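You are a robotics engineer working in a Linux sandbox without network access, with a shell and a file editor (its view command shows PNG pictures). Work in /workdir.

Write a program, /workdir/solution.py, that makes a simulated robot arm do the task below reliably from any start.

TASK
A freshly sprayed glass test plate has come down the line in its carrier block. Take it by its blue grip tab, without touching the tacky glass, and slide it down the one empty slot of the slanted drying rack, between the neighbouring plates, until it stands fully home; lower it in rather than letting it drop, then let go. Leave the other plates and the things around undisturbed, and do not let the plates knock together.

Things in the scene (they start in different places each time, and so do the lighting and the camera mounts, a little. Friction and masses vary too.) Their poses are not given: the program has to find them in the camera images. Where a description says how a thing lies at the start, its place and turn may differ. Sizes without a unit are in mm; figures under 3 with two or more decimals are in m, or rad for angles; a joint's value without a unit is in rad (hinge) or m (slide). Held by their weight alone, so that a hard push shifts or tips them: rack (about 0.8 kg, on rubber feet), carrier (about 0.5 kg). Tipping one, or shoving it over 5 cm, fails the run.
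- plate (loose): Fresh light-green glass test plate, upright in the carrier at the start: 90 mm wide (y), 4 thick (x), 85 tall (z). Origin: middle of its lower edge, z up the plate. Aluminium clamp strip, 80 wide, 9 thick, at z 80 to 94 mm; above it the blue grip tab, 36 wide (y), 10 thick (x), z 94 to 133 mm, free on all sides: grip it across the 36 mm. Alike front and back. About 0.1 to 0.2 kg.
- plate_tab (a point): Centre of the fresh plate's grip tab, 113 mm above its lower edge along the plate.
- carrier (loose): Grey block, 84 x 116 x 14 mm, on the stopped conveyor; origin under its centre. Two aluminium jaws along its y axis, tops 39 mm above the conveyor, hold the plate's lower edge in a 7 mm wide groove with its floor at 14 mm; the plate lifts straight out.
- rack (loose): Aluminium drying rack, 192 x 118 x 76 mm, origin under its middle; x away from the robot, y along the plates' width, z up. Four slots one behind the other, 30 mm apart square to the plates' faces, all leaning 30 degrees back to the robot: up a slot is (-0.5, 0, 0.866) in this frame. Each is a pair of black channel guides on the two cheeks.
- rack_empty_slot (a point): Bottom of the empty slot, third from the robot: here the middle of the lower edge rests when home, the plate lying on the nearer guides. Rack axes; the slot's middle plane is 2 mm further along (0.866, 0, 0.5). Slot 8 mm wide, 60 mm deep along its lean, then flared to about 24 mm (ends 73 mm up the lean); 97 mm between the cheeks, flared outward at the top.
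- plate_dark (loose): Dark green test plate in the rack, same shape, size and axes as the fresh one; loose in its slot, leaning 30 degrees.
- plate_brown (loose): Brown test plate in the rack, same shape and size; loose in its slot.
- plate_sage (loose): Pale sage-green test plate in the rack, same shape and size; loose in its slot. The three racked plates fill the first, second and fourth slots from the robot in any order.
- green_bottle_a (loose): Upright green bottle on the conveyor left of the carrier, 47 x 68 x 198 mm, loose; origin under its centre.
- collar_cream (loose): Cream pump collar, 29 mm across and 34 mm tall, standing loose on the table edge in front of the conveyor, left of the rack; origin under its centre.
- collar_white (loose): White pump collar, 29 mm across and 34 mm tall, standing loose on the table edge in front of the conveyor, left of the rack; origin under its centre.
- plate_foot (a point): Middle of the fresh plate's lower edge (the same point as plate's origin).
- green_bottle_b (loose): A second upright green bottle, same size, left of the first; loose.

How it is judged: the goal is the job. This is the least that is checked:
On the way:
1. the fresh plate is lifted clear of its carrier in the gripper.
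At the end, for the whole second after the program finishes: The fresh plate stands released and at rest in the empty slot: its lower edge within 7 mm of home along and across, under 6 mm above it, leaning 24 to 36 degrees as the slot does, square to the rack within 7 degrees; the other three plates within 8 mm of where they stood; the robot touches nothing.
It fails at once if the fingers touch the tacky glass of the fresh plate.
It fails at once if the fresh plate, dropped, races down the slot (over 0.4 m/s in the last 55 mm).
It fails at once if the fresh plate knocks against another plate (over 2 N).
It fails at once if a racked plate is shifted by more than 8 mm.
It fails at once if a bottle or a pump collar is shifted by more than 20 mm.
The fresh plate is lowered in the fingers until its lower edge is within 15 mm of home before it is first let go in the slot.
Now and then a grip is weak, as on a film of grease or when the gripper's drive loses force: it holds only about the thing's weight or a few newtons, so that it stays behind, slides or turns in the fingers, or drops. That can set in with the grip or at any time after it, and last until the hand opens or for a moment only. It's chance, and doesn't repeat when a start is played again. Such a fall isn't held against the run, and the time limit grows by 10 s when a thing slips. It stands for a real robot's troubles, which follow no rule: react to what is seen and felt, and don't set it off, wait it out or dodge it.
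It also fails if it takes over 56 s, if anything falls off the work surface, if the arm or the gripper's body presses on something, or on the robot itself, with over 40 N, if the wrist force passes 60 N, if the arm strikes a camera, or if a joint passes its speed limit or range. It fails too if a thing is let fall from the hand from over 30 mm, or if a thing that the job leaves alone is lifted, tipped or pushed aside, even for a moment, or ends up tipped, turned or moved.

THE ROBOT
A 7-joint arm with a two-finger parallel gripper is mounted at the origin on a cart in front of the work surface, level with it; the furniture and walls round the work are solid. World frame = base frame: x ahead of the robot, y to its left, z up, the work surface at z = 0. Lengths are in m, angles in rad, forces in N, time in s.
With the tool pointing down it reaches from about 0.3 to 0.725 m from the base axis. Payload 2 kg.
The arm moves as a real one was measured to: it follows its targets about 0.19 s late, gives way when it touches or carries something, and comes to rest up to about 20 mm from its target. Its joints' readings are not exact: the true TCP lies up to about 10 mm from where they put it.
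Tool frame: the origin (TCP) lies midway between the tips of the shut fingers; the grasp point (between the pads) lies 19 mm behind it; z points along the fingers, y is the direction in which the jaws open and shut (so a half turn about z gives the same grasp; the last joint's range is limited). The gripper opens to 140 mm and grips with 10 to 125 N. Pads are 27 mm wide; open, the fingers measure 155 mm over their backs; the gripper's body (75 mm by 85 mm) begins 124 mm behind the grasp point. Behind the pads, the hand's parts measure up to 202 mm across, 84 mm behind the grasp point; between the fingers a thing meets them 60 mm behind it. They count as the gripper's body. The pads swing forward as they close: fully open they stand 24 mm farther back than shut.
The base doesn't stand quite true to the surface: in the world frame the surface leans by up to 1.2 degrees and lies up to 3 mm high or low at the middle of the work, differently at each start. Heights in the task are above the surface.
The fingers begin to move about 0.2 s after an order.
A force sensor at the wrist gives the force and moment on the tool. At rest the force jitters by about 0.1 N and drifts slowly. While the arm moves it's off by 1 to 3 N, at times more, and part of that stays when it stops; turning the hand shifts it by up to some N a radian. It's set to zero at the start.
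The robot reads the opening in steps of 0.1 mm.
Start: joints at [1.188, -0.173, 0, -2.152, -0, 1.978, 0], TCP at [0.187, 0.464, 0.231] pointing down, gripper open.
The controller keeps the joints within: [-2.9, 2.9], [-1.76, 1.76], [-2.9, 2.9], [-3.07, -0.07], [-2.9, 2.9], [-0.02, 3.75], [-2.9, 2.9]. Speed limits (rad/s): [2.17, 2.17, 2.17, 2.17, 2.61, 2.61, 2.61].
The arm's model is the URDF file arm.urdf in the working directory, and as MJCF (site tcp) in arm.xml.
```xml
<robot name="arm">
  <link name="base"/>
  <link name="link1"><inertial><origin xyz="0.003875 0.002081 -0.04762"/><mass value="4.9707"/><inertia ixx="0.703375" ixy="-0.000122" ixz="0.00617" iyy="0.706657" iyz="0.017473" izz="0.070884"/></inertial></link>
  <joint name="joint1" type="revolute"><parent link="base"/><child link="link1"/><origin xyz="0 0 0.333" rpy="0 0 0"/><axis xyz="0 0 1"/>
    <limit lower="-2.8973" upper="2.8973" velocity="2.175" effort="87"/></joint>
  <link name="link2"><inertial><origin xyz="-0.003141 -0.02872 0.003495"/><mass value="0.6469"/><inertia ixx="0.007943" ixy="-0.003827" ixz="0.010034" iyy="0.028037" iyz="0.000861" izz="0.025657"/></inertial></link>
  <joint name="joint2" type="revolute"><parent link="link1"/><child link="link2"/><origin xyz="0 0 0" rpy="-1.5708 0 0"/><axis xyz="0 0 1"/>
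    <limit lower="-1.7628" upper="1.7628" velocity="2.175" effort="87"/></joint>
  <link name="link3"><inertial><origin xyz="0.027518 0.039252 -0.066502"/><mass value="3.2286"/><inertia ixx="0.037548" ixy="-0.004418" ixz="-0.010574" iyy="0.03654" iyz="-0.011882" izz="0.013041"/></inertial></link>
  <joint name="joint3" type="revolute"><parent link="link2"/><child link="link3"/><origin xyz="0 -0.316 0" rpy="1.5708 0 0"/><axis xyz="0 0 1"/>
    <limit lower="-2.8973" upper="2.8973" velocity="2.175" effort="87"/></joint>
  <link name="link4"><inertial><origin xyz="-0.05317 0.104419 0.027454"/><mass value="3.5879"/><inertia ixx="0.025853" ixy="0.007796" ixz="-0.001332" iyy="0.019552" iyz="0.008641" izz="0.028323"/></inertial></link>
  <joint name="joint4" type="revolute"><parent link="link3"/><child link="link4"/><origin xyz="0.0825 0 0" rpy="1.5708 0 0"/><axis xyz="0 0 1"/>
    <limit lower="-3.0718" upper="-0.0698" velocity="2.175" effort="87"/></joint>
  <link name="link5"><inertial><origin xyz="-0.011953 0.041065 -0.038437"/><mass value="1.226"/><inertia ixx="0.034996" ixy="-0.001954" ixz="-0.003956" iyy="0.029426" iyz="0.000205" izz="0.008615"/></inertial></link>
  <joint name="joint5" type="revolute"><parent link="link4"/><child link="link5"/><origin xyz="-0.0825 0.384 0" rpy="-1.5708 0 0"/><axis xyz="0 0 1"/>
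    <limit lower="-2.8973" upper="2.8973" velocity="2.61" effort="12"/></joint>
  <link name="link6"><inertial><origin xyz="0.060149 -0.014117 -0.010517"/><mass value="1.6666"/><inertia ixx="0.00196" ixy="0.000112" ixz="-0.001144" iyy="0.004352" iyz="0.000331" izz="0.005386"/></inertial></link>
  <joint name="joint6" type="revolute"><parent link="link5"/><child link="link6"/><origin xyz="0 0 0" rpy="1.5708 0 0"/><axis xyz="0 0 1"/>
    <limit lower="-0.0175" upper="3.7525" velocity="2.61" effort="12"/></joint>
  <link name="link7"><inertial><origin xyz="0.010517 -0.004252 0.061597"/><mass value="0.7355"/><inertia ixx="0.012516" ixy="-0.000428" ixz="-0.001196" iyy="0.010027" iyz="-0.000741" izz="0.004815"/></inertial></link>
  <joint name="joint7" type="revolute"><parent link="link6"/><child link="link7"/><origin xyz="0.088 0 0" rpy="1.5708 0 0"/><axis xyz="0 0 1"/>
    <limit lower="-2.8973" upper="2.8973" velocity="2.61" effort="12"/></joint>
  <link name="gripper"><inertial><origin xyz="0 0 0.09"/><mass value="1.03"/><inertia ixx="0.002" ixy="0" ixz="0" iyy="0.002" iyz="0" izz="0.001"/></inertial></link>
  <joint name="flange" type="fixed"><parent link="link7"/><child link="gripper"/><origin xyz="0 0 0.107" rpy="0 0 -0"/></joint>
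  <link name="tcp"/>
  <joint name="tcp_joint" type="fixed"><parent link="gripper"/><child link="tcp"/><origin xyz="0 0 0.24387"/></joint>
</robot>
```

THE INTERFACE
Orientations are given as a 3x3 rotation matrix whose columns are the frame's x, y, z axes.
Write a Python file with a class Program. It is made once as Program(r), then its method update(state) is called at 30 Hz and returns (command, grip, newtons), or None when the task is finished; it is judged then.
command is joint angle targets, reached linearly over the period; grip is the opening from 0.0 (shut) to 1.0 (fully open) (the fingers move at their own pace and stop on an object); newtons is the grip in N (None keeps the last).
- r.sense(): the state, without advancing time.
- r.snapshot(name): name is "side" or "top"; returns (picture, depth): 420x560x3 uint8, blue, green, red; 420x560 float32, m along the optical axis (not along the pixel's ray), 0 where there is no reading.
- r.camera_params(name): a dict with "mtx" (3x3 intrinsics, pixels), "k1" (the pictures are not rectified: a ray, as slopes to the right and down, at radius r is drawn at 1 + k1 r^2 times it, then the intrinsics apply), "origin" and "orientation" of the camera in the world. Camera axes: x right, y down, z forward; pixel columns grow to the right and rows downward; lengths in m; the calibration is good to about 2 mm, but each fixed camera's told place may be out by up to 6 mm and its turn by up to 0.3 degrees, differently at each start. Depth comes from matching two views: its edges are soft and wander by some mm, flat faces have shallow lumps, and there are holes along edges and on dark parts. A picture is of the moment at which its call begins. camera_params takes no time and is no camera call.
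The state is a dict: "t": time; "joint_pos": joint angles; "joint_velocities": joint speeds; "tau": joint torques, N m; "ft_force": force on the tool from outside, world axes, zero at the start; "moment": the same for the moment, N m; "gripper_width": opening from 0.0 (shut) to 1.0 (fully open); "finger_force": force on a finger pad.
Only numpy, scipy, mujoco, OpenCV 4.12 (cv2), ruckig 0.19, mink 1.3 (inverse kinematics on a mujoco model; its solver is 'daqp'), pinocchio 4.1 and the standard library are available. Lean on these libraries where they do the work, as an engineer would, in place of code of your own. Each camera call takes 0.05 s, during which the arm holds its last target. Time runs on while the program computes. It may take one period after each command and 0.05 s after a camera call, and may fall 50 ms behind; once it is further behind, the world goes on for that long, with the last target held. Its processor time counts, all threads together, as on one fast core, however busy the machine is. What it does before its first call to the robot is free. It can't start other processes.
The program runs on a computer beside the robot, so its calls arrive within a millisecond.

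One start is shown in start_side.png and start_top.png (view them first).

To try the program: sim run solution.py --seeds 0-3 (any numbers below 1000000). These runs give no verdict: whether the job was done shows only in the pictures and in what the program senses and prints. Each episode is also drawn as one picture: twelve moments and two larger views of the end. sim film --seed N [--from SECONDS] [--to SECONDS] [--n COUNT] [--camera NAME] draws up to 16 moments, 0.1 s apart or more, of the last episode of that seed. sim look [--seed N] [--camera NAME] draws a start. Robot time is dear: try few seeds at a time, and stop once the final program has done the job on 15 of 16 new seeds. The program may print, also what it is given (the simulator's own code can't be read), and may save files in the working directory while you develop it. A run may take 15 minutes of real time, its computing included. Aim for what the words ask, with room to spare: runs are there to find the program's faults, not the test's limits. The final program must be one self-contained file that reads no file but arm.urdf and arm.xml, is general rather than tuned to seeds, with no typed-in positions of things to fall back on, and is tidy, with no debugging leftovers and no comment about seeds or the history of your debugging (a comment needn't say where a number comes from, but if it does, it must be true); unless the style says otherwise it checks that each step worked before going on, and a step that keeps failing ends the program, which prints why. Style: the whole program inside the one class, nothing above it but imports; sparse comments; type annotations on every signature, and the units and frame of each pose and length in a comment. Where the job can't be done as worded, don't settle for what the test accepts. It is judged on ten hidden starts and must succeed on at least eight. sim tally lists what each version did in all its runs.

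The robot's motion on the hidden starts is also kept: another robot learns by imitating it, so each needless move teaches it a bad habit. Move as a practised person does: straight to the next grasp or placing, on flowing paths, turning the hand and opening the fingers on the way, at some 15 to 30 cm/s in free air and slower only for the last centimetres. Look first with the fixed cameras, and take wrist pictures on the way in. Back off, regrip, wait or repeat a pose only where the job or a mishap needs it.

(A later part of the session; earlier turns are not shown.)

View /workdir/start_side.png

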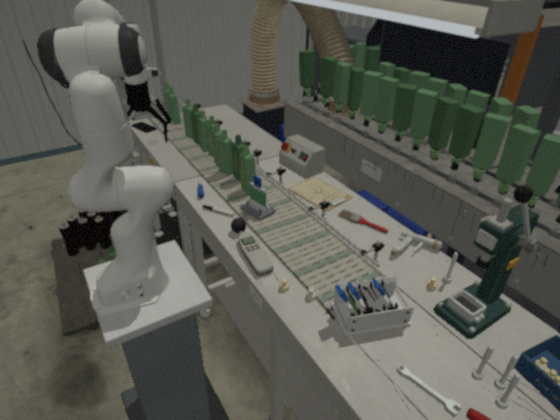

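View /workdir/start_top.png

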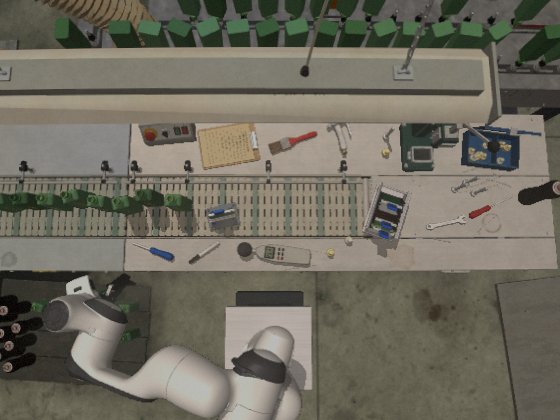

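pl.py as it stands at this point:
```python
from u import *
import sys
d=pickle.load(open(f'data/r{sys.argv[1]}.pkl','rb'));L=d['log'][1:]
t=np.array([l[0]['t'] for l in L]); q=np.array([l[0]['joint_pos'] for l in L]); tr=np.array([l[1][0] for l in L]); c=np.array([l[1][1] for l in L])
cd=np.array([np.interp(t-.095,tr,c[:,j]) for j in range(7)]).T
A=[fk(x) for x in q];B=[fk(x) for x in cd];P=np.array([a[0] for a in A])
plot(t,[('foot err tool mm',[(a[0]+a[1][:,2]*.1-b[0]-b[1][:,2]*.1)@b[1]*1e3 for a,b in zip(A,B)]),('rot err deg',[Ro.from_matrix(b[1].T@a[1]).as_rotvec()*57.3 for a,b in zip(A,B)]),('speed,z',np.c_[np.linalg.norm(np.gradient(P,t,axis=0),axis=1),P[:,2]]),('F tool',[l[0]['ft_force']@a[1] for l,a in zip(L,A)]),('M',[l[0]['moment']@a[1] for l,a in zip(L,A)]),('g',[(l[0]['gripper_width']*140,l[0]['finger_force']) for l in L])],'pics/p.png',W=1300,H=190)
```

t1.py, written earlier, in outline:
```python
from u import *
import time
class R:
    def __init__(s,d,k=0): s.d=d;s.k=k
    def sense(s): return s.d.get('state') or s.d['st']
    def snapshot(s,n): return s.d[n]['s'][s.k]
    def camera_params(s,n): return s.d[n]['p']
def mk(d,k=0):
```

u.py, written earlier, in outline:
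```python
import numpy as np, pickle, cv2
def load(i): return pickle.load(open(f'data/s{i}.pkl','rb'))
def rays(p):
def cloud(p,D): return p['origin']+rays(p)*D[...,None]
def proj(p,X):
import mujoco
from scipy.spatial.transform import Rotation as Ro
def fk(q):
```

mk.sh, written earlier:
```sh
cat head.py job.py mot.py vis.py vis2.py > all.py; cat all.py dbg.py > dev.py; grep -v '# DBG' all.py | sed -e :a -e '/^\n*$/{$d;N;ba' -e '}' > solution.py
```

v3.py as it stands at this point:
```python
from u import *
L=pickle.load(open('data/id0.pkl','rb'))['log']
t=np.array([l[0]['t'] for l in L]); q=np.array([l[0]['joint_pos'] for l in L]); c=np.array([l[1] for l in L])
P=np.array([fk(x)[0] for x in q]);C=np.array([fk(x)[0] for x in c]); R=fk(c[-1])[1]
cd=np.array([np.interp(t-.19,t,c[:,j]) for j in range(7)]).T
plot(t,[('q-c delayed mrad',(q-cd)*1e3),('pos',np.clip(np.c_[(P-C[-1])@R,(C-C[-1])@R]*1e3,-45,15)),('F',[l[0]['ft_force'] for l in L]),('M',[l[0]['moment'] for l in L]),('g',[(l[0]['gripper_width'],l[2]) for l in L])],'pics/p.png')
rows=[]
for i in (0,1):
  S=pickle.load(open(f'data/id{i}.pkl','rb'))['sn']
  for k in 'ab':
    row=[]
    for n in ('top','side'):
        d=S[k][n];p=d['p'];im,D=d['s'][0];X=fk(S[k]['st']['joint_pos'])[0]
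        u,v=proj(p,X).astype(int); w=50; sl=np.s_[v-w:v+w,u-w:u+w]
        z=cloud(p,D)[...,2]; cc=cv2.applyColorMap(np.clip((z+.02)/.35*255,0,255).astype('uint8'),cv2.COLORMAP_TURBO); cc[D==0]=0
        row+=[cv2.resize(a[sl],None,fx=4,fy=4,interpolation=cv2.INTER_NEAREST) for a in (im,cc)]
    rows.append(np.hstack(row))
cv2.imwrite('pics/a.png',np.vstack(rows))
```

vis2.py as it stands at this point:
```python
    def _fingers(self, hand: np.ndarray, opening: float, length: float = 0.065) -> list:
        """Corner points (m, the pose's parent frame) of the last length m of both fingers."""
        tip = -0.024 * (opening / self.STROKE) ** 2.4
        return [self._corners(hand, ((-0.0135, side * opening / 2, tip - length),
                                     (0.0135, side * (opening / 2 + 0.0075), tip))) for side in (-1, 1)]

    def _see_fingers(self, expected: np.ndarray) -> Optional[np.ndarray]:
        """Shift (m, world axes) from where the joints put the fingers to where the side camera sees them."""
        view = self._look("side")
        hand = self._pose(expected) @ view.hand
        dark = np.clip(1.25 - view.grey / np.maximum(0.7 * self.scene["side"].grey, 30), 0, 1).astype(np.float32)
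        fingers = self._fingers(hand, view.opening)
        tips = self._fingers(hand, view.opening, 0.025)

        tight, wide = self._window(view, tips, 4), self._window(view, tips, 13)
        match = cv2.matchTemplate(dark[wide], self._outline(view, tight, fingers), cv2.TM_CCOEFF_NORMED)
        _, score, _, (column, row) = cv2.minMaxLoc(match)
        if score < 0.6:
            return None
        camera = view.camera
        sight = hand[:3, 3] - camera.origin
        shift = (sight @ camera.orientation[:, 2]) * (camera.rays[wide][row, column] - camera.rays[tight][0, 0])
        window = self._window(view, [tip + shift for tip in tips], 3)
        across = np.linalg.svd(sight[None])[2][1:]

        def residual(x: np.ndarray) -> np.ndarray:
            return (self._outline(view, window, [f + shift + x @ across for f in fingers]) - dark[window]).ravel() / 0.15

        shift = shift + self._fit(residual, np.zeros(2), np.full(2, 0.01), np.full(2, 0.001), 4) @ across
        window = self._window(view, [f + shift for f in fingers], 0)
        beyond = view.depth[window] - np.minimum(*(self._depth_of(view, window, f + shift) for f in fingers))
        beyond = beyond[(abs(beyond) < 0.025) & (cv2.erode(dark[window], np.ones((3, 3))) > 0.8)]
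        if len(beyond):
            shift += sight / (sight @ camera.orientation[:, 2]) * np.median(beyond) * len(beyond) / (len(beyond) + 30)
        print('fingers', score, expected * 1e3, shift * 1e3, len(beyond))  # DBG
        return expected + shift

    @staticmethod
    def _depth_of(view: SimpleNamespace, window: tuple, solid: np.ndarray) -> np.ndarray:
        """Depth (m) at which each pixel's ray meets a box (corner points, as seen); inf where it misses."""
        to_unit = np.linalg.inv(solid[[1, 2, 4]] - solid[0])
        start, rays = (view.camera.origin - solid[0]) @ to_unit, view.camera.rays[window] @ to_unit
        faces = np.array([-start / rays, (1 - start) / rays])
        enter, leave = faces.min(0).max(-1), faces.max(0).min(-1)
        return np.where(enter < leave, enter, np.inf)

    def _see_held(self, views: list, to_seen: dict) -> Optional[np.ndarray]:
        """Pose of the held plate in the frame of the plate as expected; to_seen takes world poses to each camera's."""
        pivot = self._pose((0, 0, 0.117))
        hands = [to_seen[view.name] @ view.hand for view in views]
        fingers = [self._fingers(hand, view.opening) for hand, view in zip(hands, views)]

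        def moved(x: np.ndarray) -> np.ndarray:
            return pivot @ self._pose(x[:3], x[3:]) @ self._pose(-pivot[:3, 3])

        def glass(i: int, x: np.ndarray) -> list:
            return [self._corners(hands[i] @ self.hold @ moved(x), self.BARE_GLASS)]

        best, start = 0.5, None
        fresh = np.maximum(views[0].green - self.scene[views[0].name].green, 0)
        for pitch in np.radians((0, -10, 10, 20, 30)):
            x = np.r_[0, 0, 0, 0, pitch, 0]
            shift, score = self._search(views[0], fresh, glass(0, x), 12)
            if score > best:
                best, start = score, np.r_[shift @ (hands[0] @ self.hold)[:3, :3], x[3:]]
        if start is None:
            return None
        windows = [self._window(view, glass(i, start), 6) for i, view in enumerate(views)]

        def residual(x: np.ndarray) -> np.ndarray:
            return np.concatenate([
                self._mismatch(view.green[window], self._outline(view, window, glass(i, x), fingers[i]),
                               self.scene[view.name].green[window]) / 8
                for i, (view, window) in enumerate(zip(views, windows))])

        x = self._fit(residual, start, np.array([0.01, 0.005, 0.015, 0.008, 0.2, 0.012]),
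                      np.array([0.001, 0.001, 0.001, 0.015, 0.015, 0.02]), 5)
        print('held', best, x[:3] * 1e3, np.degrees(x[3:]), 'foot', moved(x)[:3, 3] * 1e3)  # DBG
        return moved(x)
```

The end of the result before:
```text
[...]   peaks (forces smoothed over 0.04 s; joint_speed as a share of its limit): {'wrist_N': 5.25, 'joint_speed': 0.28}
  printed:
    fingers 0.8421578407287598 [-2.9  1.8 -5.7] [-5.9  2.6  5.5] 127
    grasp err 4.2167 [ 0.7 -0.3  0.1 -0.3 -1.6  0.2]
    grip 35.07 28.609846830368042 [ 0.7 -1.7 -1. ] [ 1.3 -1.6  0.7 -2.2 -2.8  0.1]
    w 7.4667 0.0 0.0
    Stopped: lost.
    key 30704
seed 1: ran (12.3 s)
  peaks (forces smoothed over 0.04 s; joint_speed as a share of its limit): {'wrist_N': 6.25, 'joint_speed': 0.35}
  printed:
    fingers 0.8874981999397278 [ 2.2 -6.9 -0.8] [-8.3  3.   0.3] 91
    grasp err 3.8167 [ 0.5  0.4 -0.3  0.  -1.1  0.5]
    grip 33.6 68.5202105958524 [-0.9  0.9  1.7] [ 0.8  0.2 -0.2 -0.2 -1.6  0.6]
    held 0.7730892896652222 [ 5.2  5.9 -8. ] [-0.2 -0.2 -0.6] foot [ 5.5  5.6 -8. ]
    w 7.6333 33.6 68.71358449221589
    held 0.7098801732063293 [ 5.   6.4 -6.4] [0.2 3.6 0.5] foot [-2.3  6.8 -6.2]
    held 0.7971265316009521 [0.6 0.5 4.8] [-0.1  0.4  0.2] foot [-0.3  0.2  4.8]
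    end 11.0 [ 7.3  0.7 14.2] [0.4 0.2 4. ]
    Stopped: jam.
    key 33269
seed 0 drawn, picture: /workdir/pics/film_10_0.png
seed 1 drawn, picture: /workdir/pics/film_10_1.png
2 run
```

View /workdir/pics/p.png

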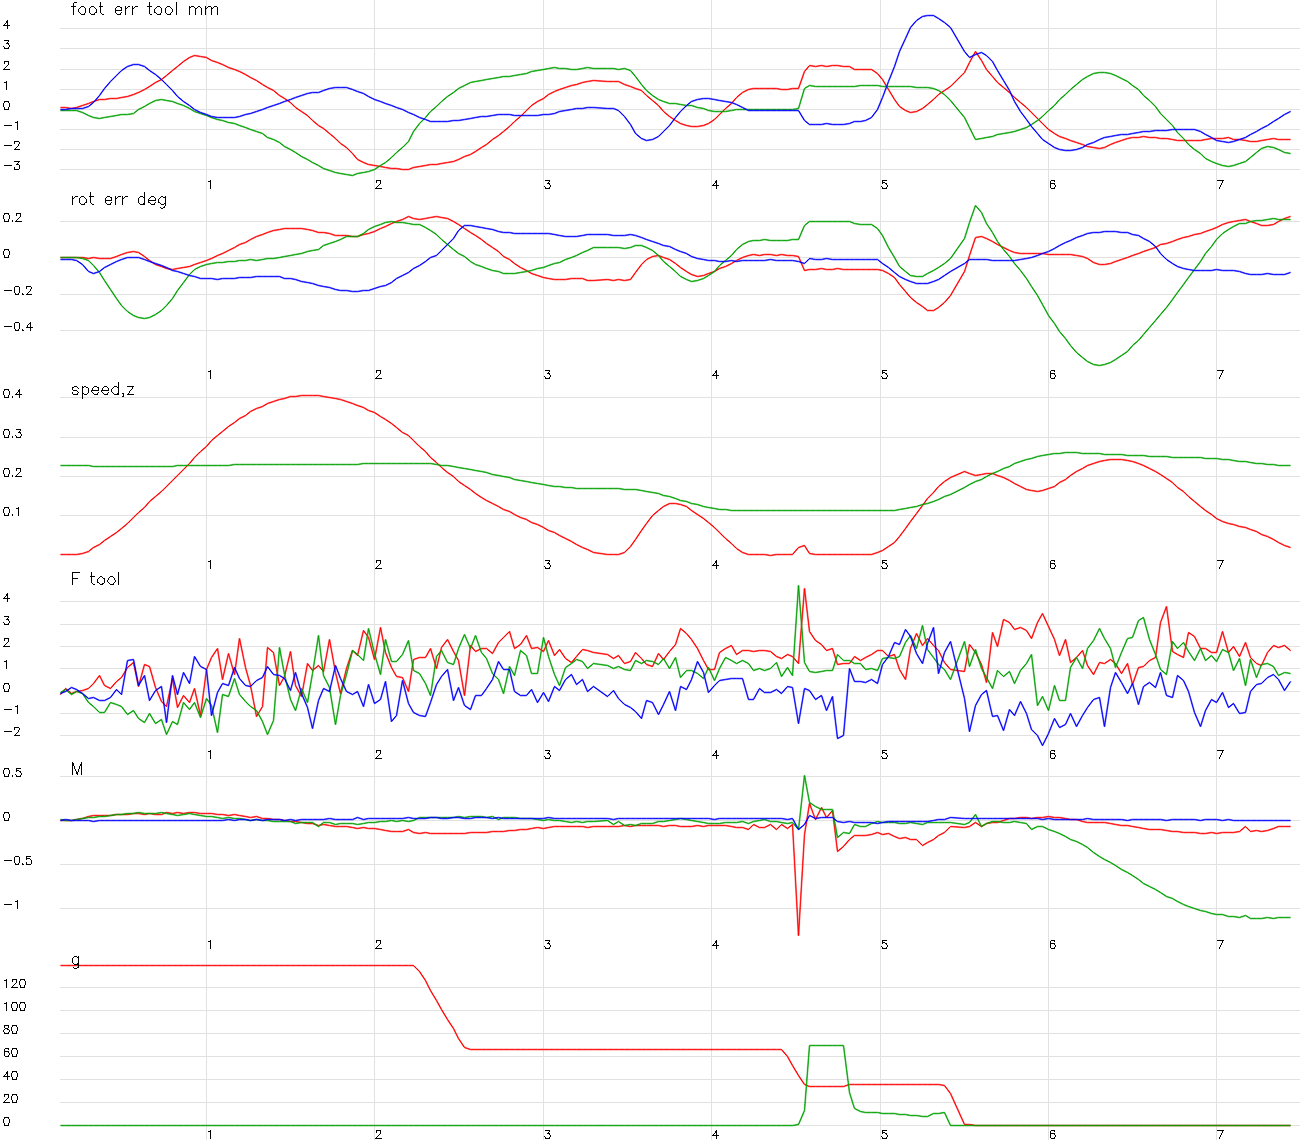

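```bash
cd /workdir; python pl.py 33269; cat > sn.py <<'E'
from t1 import *
import sys
exec(open('all.py').read())
ims=[]
for key in sys.argv[1:]:
  d=pickle.load(open(f'data/r{key}.pkl','rb'))
  for n,st,(im,D) in d['sn'][2:]:
    X,Rr=fk(st['joint_pos']);u,v=proj(d['p'][n],X+Rr[:,2]*.03).astype(int)
    a=cv2.convertScaleAbs(cv2.resize(im[v-40:v+40,u-40:u+40],None,fx=5,fy=5,interpolation=cv2.INTER_CUBIC),alpha=1.5);cv2.putText(a,'%.1f'%st['t'],(5,20),0,.6,(0,0,255));ims.append(a)
while len(ims)%4: ims.append(ims[0]*0)
cv2.imwrite('pics/a.png',np.vstack([np.hstack(ims[i:i+4]) for i in range(0,len(ims),4)]))
E
python sn.py 33269 30704
```

View /workdir/pics/p.png

View /workdir/pics/a.png

View /workdir/pics/film_10_1.png

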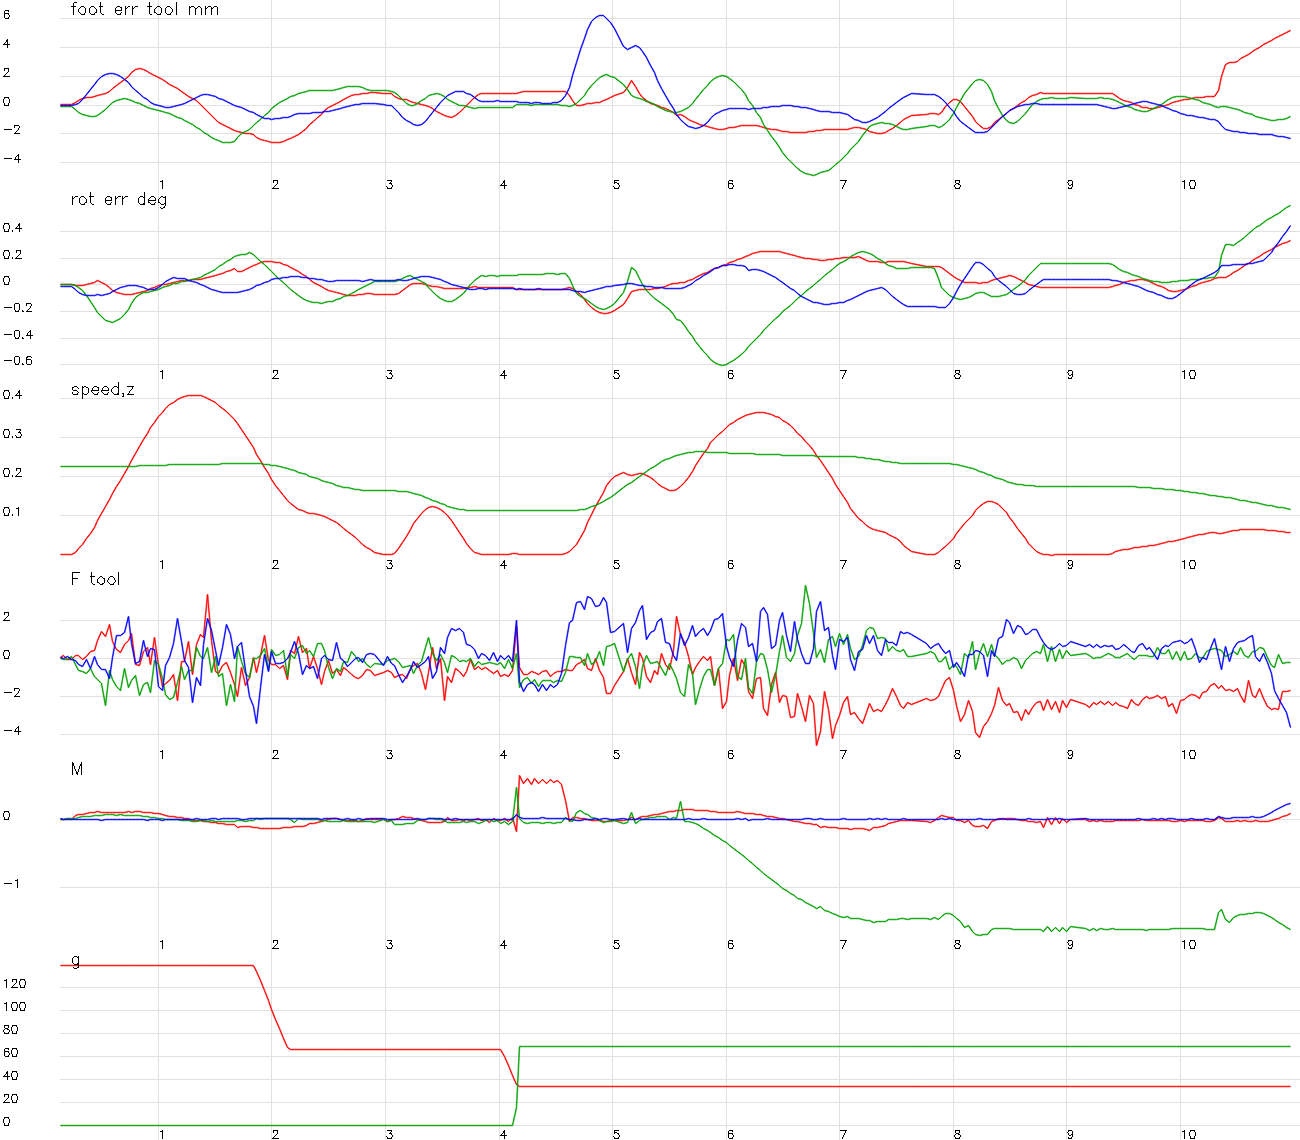

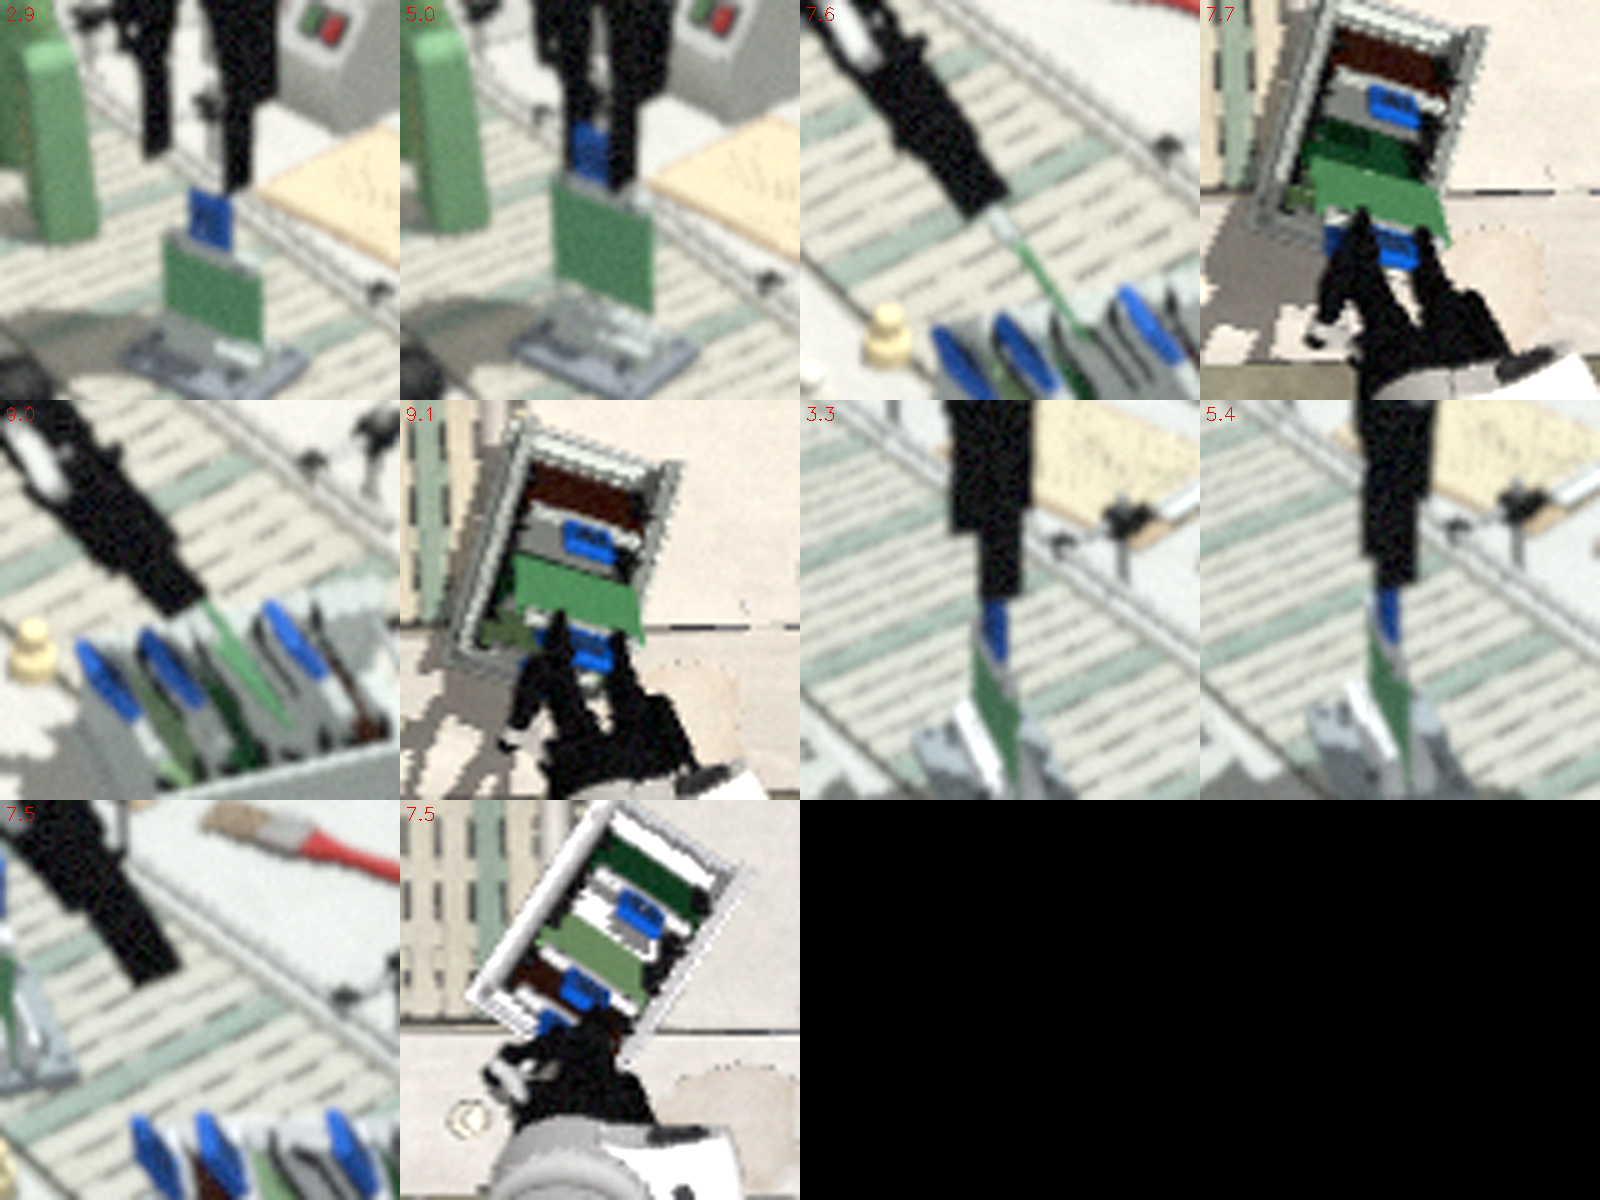

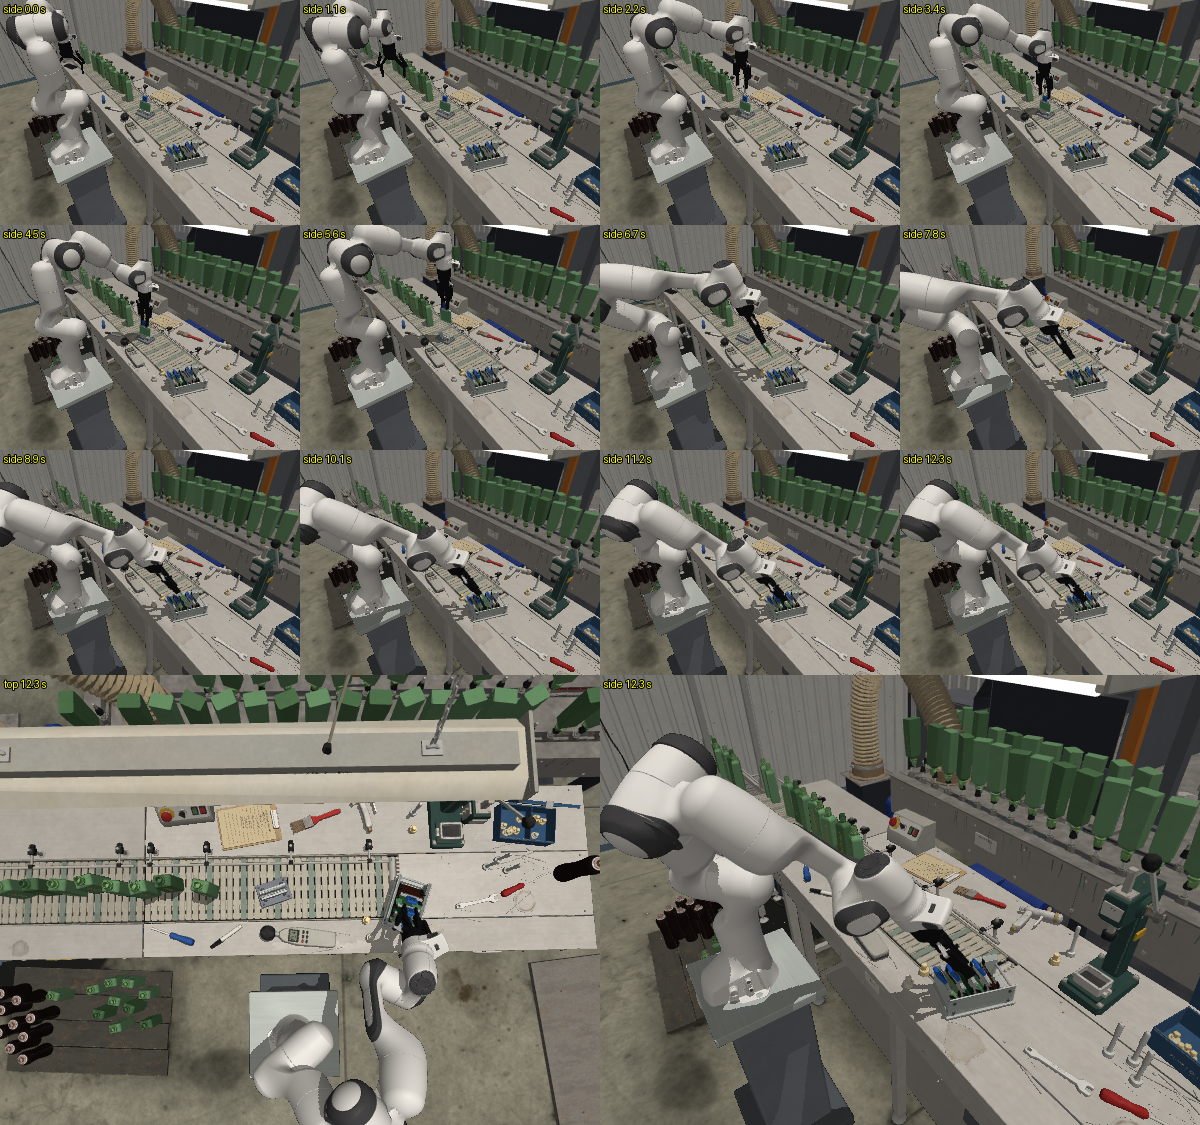

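```bash
cd /workdir; python - <<'E'
s=open('vis2.py').read()
s=s.replace("""        best, start = 0.5""","""        def covers(i: int, x: np.ndarray) -> list:
            return fingers[i] + [self._corners(hands[i] @ self.hold @ moved(x), self.STRIP)]

        best, start = 0.5""").replace("glass(i, x), fingers[i])","glass(i, x), covers(i, x))")
open('vis2.py','w').write(s)
E
sh mk.sh; cat > rp.py <<'E'
from u import *
import sys,time
exec(open('all.py').read())
inv=np.linalg.inv
class R:
    def __init__(s,d): s.d=d;s.i=0
    def sense(s): return s.d['sn'][min(s.i,len(s.d['sn'])-1)][1]
    def snapshot(s,n): s.i+=1; assert s.d['sn'][s.i-1][0]==n; return s.d['sn'][s.i-1][2]
    def camera_params(s,n): return s.d['p'][n]
def rp(key):
    d=pickle.load(open(f'data/r{key}.pkl','rb'));p=Program(R(d));p._survey();p.robot.i=0
    V=[]
    for n,st,(im,D) in d['sn']: v=p._look(n);v.im=im;v.t=st['t'];V.append(v)
    p.hold=p._pose((0,0,p.TIP_HEIGHT),(np.pi,0,0))
    return p,V,d
def draw(p,v,S,cue=None,w=28,k=7):
    c=p._project(v,np.vstack(S)); c=((c.min(0)+c.max(0))/2).astype(int)-w
    im=cv2.convertScaleAbs(v.im,alpha=1.5) if cue is None else cv2.cvtColor(np.clip(cue*4+30,0,255).astype('uint8'),8)
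    im=cv2.resize(im[c[1]:c[1]+2*w,c[0]:c[0]+2*w],None,fx=k,fy=k,interpolation=cv2.INTER_NEAREST)
    for s in S: cv2.polylines(im,[cv2.convexHull(((p._project(v,s)-c+.5)*k).astype('int32'))],True,(0,0,255))
    return im
if __name__=='__main__':
    p,V,d=rp('33269');home=p._blend(p.home);home[:3,3]+=(.008,-.003,0);ts={n:p.home[n]@inv(home) for n in p.CAMERAS};rows=[]
    for vs in (V[4:6],V[6:8]):
        t=time.process_time();m=p._see_held(vs,ts);print(time.process_time()-t);row=[]
        for v in vs:
            H=ts[v.name]@v.hand;S=[p._corners(H@p.hold@m,b) for b in (p.BARE_GLASS,p.STRIP,p.TAB)]+p._fingers(H,v.opening,.03)
            row+=[draw(p,v,S),draw(p,v,S,v.green)]
        rows.append(np.hstack(row))
    rows.append(np.hstack([draw(p,v,p._racked_parts(p.home[v.name])[0][1]+[p._corners(p.home[v.name],np.add(b,n*p.SLOT_PITCH*np.array([.866,0,-.5]))) for n in (-1,1) for b in (p.BARE_GLASS,p.STRIP)],c) for v in V[:2] for c in (None,v.green)]))
    cv2.imwrite('pics/a.png',np.vstack(rows))
E
python rp.py
```

View /workdir/pics/a.png

```text
held 0.7102652788162231 [-1.17  6.42  0.14] [ 0.12 -0.14  0.96] foot [-0.89  6.67  0.15]
0.058199810999999935
held 0.7882468700408936 [0.39 6.9  4.59] [-0.27  0.71  1.21] foot [-1.06  6.33  4.6 ]
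0.05622887099999985
```

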